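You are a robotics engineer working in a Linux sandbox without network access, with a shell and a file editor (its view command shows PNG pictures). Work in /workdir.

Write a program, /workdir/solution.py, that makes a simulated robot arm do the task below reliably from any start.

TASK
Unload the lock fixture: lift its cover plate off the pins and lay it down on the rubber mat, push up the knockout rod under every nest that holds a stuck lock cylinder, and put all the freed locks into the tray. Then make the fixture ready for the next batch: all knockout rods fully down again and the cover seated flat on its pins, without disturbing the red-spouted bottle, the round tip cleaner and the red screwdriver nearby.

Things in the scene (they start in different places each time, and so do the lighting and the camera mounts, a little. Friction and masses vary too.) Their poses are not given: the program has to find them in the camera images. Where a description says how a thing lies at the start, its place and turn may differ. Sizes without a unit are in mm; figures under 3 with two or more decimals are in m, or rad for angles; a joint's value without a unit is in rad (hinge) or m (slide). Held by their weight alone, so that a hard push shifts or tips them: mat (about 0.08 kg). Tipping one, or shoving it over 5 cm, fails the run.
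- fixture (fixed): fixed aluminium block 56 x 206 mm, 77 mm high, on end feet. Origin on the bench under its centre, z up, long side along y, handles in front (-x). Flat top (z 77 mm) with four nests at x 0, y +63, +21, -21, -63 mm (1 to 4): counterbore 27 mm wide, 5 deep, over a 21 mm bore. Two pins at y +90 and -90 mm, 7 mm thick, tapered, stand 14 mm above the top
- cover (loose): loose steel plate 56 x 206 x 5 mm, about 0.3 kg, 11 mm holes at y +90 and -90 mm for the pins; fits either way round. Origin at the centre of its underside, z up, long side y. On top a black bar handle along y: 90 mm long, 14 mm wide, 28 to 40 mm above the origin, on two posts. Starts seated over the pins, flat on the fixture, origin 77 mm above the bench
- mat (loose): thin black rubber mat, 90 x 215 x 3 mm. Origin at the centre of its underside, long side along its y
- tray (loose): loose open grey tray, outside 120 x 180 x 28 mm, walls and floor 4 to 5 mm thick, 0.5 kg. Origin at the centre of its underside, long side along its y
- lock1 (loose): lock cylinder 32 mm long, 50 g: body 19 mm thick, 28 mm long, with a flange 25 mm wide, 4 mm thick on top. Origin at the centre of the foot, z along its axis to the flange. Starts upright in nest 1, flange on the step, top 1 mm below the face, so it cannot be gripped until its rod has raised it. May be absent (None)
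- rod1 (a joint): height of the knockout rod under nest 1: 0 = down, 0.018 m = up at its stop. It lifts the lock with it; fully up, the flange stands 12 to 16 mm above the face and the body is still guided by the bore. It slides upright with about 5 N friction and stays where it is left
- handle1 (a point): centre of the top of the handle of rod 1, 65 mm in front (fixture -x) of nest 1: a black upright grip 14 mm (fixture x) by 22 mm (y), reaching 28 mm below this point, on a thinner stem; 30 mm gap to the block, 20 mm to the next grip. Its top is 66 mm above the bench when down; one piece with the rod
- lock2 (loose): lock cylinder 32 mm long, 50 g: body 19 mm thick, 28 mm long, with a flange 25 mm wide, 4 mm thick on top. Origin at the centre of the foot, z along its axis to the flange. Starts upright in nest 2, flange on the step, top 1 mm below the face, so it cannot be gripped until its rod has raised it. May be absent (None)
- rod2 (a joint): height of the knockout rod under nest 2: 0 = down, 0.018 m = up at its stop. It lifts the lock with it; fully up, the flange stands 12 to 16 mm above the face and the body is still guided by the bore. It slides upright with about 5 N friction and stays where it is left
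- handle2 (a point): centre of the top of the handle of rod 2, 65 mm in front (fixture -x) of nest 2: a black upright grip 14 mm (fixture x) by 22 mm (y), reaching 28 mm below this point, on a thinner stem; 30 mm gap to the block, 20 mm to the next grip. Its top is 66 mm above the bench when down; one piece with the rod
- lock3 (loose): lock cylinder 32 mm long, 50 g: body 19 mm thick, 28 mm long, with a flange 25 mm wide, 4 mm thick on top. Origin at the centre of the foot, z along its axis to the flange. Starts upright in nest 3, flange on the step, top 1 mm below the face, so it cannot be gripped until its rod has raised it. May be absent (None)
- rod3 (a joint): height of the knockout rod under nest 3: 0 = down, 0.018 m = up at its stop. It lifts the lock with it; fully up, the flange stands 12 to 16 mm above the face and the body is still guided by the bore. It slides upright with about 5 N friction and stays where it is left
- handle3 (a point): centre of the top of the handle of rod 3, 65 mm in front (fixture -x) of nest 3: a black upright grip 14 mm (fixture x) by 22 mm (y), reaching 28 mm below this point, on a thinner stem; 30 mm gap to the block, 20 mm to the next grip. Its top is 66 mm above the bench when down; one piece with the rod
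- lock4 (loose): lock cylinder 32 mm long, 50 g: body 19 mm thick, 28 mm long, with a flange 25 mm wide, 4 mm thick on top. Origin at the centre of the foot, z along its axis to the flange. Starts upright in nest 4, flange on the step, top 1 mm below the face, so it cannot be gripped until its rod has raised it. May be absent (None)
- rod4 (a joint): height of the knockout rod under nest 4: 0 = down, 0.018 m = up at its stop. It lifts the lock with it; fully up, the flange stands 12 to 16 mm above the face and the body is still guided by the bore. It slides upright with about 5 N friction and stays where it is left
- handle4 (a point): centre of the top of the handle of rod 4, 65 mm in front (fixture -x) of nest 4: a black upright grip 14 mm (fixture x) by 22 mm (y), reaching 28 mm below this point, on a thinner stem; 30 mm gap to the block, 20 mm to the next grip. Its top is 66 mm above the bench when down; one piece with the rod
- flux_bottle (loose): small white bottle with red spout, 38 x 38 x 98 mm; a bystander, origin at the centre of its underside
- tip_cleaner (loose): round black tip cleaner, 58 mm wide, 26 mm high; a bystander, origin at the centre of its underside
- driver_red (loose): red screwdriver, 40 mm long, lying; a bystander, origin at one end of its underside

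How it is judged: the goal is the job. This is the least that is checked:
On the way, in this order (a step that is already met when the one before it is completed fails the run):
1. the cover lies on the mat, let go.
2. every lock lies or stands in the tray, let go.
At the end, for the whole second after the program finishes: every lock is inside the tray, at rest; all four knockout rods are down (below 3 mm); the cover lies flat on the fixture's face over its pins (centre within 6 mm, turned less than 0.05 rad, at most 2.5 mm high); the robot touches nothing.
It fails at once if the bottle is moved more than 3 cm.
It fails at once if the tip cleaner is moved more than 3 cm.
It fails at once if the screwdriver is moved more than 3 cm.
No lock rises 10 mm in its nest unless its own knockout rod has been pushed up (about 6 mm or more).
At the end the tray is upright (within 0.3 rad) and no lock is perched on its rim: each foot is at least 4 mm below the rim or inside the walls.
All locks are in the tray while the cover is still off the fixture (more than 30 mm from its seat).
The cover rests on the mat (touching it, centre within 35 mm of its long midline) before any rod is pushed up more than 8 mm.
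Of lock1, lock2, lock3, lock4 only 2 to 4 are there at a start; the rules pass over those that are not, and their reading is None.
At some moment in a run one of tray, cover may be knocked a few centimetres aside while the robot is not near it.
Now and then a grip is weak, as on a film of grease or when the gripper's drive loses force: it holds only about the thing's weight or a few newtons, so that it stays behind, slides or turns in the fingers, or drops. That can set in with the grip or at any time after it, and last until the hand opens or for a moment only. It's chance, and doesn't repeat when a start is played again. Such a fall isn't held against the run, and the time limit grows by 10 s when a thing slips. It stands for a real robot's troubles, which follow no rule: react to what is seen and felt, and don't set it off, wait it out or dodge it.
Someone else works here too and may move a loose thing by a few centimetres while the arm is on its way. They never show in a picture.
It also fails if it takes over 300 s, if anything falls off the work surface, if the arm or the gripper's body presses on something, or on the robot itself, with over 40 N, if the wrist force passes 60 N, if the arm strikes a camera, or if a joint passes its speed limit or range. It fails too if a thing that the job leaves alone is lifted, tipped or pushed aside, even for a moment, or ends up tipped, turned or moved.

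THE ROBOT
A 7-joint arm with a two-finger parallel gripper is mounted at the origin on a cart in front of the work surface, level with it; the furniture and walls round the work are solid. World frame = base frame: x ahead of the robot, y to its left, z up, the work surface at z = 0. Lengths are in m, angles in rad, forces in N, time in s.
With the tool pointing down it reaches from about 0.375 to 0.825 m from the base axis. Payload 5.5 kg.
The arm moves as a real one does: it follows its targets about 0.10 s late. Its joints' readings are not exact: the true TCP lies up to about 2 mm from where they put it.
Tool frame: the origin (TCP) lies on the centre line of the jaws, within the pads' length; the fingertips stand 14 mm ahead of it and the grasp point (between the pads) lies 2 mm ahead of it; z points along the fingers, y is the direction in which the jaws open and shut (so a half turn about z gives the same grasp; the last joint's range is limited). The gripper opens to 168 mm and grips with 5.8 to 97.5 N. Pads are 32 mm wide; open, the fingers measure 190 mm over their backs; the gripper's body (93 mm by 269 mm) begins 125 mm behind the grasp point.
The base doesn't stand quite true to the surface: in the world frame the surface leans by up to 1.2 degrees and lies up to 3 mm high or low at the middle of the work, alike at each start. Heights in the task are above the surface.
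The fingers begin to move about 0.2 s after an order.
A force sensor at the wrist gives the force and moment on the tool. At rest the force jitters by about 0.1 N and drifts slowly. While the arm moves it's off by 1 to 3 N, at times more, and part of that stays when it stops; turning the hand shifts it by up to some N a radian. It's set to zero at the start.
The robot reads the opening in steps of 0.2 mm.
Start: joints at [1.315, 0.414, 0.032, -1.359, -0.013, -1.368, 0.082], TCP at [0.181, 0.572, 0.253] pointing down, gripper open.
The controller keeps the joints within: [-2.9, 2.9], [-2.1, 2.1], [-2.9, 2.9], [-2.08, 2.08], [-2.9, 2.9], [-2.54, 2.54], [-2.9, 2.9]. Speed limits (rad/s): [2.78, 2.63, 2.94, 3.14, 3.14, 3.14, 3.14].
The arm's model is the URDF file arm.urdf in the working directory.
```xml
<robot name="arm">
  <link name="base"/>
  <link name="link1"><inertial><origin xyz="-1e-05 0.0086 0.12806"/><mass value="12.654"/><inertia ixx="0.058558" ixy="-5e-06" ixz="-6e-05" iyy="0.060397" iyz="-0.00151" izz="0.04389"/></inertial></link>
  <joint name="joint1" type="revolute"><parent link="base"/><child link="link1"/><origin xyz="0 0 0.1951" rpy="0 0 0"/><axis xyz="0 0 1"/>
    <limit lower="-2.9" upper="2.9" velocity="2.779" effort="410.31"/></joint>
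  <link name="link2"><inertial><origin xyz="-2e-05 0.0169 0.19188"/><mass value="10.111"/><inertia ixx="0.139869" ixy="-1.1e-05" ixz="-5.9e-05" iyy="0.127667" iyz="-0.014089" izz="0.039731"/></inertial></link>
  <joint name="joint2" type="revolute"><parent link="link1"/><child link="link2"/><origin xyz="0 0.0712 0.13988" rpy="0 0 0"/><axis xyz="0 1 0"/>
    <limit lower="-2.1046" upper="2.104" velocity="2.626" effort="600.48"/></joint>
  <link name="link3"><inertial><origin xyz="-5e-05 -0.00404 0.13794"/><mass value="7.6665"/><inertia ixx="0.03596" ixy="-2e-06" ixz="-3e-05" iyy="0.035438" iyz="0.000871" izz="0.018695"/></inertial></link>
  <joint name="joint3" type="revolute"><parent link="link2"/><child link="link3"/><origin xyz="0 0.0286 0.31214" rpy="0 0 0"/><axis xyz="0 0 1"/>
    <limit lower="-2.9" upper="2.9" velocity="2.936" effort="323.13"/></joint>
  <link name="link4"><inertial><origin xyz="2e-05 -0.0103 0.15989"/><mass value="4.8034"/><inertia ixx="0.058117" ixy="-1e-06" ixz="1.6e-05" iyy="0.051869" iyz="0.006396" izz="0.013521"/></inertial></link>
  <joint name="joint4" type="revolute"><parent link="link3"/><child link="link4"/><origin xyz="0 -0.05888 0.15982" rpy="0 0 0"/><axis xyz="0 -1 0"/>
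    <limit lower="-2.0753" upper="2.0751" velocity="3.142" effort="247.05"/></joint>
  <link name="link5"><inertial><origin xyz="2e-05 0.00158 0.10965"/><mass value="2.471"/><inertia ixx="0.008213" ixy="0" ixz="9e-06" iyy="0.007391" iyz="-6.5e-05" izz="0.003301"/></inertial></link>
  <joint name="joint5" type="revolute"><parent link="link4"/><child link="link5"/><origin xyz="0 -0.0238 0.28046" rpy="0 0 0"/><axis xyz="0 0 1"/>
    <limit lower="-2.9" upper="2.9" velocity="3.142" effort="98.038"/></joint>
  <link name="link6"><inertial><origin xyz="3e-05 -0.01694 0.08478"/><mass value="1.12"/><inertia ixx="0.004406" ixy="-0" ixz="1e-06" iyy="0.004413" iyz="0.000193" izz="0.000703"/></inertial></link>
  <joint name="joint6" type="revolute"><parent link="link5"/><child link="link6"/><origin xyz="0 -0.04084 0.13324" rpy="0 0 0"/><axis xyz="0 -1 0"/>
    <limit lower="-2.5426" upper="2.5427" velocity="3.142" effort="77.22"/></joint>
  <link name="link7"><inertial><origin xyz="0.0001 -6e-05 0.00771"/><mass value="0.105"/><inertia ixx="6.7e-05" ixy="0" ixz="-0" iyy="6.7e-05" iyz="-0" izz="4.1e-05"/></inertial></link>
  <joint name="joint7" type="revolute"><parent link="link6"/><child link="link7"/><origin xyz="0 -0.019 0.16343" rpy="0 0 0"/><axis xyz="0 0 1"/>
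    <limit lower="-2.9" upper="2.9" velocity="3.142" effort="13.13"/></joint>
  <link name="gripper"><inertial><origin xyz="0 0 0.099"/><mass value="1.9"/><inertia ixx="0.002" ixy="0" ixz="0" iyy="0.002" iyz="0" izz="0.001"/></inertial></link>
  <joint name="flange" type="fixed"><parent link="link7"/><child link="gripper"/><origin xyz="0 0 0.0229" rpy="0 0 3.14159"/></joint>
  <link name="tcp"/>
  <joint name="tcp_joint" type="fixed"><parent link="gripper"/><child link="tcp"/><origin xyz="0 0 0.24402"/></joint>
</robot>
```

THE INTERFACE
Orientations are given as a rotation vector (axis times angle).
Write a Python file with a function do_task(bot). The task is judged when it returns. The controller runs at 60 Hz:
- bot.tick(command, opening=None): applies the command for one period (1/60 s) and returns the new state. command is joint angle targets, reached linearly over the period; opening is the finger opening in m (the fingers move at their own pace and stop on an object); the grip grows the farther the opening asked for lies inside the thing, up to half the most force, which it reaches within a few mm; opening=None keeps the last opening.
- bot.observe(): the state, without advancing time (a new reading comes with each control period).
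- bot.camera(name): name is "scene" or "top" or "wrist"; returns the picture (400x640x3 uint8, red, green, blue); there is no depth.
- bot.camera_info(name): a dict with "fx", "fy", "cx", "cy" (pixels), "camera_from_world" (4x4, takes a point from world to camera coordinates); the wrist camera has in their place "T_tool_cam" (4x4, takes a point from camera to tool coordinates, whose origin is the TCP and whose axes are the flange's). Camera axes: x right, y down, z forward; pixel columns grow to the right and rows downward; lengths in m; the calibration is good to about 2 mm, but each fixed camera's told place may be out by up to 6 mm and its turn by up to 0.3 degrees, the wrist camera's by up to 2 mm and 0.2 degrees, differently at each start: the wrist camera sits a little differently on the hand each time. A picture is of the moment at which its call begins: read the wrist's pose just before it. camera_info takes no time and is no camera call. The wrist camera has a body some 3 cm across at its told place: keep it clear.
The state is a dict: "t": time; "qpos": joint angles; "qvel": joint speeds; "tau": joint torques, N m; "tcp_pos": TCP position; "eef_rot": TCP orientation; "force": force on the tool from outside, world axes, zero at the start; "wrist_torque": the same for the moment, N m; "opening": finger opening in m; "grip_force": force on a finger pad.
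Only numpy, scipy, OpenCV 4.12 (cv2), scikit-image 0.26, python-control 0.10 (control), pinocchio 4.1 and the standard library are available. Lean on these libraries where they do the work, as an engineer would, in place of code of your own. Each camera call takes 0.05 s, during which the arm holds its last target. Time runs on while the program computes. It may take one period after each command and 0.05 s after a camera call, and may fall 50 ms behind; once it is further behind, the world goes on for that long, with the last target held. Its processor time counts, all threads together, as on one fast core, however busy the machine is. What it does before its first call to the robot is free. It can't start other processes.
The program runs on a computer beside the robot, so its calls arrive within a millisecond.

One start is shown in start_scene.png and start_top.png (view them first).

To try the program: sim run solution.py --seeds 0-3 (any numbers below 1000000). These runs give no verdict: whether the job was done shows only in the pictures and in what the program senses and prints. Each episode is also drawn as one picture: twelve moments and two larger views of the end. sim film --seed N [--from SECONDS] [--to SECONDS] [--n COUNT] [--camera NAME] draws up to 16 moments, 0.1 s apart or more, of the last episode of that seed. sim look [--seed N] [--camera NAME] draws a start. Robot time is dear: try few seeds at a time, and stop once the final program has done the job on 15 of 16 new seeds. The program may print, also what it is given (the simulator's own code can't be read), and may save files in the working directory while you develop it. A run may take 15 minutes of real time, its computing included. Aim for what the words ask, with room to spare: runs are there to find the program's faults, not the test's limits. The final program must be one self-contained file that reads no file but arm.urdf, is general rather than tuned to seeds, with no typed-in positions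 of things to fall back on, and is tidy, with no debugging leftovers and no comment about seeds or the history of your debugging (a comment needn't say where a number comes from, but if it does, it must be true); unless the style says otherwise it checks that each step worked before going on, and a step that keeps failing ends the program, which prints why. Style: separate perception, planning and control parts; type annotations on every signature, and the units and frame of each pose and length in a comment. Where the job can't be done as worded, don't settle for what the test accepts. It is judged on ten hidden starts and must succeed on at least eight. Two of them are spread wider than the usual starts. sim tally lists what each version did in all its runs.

View /workdir/start_scene.png

View /workdir/start_top.png

```bash
cd /workdir; ls -la; sim --help; sim run --help; sim look --help; sim film --help; nproc; python -V
```

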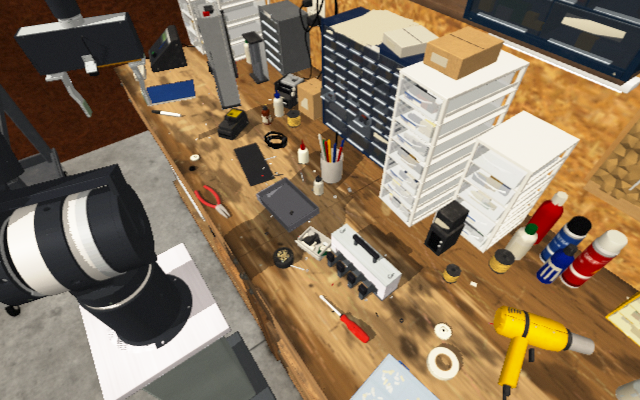

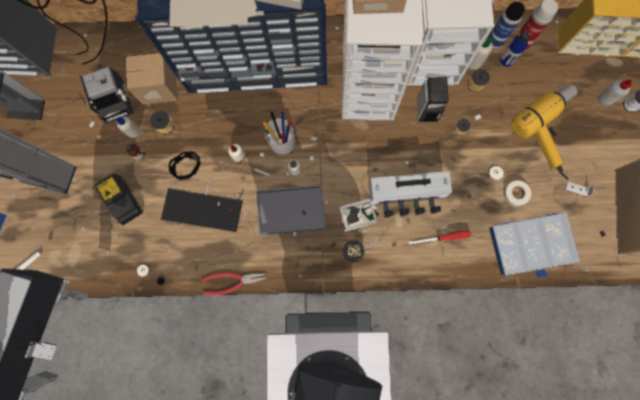

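```text
total 752
drwxr-xr-x  3 agent agent   4096 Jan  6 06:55 .
drwxr-xr-x 23 root  root    4096 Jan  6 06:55 ..
-rw-r--r--  1 agent agent   3487 Jan  1  1970 arm.urdf
drwxr-xr-x  2 agent agent   4096 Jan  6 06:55 pics
-rw-r--r--  1 agent agent 456974 Jan  1  1970 start_scene.png
-rw-r--r--  1 agent agent 294580 Jan  1  1970 start_top.png
usage: sim [-h] {run,look,film,tally} ...

positional arguments:
  {run,look,film,tally}

options:
  -h, --help            show this help message and exit
usage: sim run [-h] [--seeds SEEDS] [--film] program

positional arguments:
  program

options:
  -h, --help     show this help message and exit
  --seeds SEEDS
  --film
usage: sim look [-h] [--seed SEED] [--camera CAMERA]

options:
  -h, --help       show this help message and exit
  --seed SEED
  --camera CAMERA
usage: sim film [-h] [--seed SEED] [--from START] [--to STOP] [--n N]
                [--camera CAMERA]

options:
  -h, --help       show this help message and exit
  --seed SEED
  --from START
  --to STOP
  --n N
  --camera CAMERA
4
Python 3.13.15
```

```bash
cd /workdir; for s in 0 1 2 3; do sim look --seed $s --camera top; done; sim look --seed 0 --camera wrist; sim look --seed 0; ls pics; sim tally
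```

```text
picture: /workdir/pics/look_1.png
picture: /workdir/pics/look_2.png
picture: /workdir/pics/look_3.png
picture: /workdir/pics/look_4.png
picture: /workdir/pics/look_5.png
picture: /workdir/pics/look_6.png
look_1.png
look_2.png
look_3.png
look_4.png
look_5.png
look_6.png
no runs yet
```

```bash
cd /workdir; python -c "
import cv2,numpy as np
ims=[cv2.imread(f'pics/look_{i}.png') for i in range(1,7)]
print([i.shape for i in ims])
cv2.imwrite('m.png',np.vstack([np.hstack(ims[i:i+2]) for i in (0,2,4)]))
"
```

View /workdir/m.png

```text
[(400, 640, 3), (400, 640, 3), (400, 640, 3), (400, 640, 3), (400, 640, 3), (400, 640, 3)]
```

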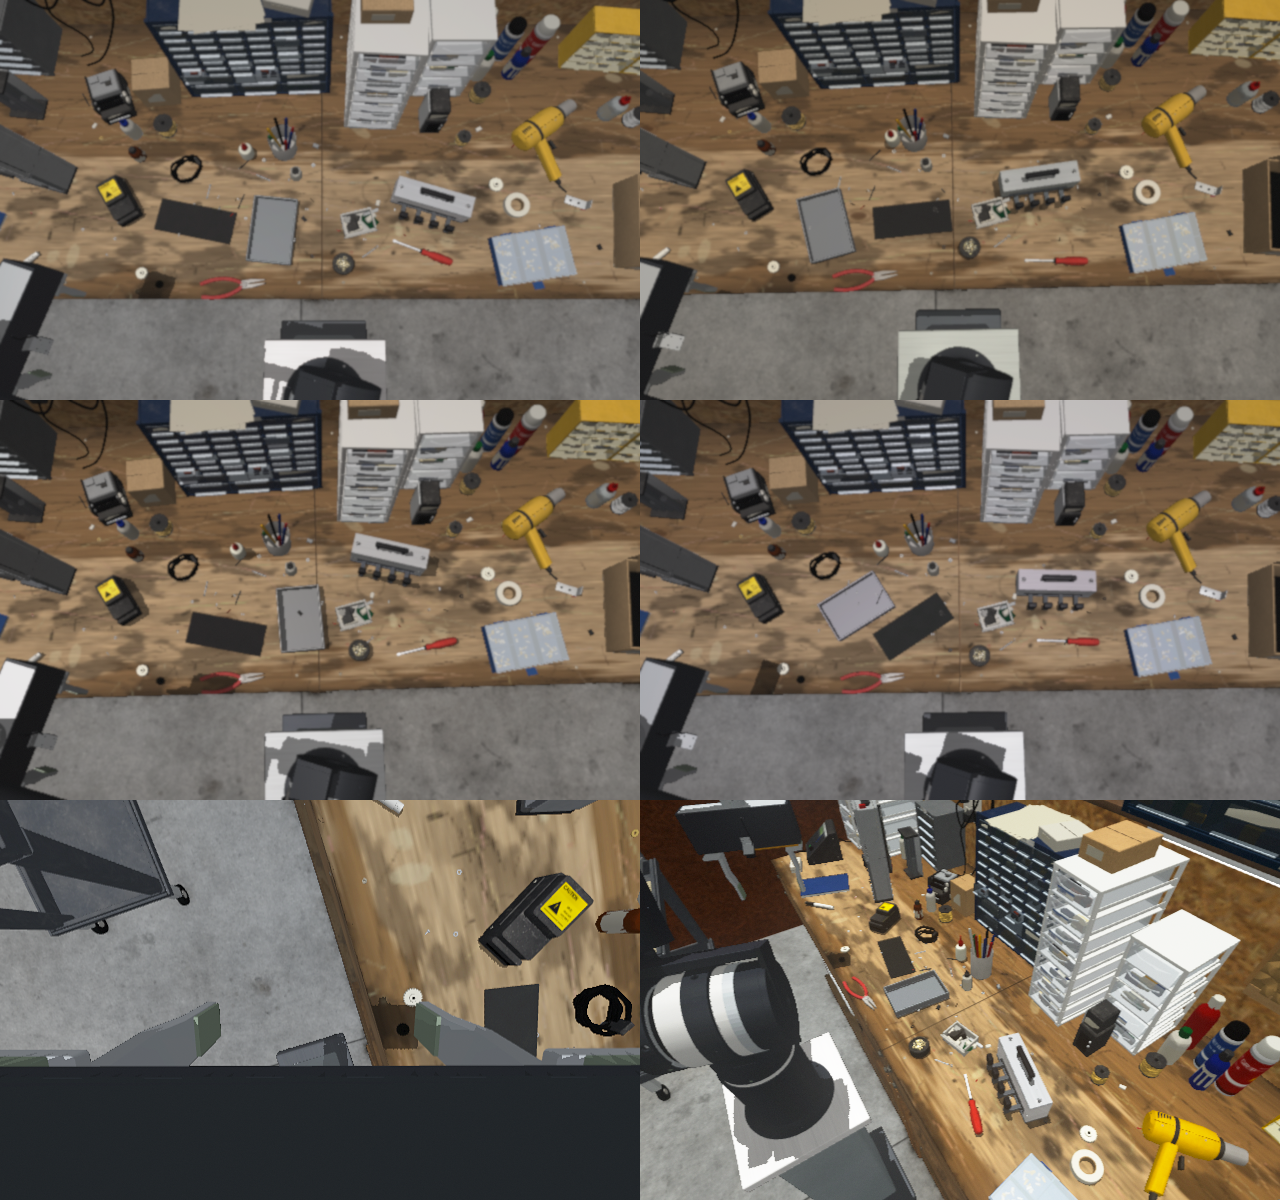

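```bash
cd /workdir; mkdir -p dev; cat > dev/p0.py <<'E'
import numpy as np, pickle
def do_task(bot):
    np.set_printoptions(precision=4,suppress=True)
    d={}
    print(bot.observe())
    for n in ('scene','top','wrist'):
        print(n,bot.camera_info(n)); d[n]=(bot.camera_info(n),bot.camera(n))
    pickle.dump(d,open('dev/p0.pkl','wb'))
E
sim run dev/p0.py --seeds 2; ls dev
```

```text
seed 2: ran (1.57 s, 0.12 s of it while the program computed)
  peaks (forces smoothed over 0.04 s; joint_speed as a share of its limit): {'wrist_N': 0.1, 'joint_speed': 0.0}
  printed:
    {'t': 0.0, 'qpos': array([ 1.3145,  0.4146,  0.0321, -1.3598, -0.0131, -1.3684,  0.0815]), 'qvel': array([ 0.0004,  0.0002,  0.0004, -0.0007,  0.0004,  0.0007,  0.0002]), 'tau': array([  0.804 , -89.8156,  -3.336 ,  35.3265,  -2.0448,  -0.0129,
            -0.0104]), 'tcp_pos': array([0.1805, 0.572 , 0.252 ]), 'eef_rot': array([ 2.5334,  1.857 , -0.0012]), 'force': array([0., 0., 0.]), 'wrist_torque': array([ 0.0009,  0.0047, -0.0026]), 'grip_force': 0.0, 'opening': 0.167778}
    scene {'fx': 344.5574738995163, 'fy': 344.5574738995163, 'cx': 319.047124203075, 'cy': 204.69203210631807, 'camera_from_world': array([[ 0.8479, -0.5299,  0.0128, -0.4438],
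           [-0.3901, -0.6402, -0.6618,  0.2312],
           [ 0.3589,  0.5562, -0.7496,  0.898 ],
           [ 0.    ,  0.    ,  0.    ,  1.    ]])}
    top {'fx': 496.67942014783887, 'fy': 496.67942014783887, 'cx': 321.7922394528219, 'cy': 194.77793553293034, 'camera_from_world': array([[-0.0288, -0.9995, -0.0091,  0.0103],
           [-0.9769,  0.0301, -0.2115,  0.5164],
           [ 0.2116,  0.0028, -0.9773,  1.3044],
           [ 0.    ,  0.    ,  0.    ,  1.    ]])}
    wrist {'fx': 285.01931015168856, 'fy': 285.01931015168856, 'cx': 318.56892626741853, 'cy': 193.20709324222483, 'T_tool_cam': array([[-0.0002, -0.9816, -0.191 ,  0.0674],
           [ 1.    , -0.0001, -0.0004,  0.0024],
           [ 0.0004, -0.191 ,  0.9816, -0.2248],
           [ 0.    ,  0.    ,  0.    ,  1.    ]])}
1 run
p0.pkl
p0.py
```

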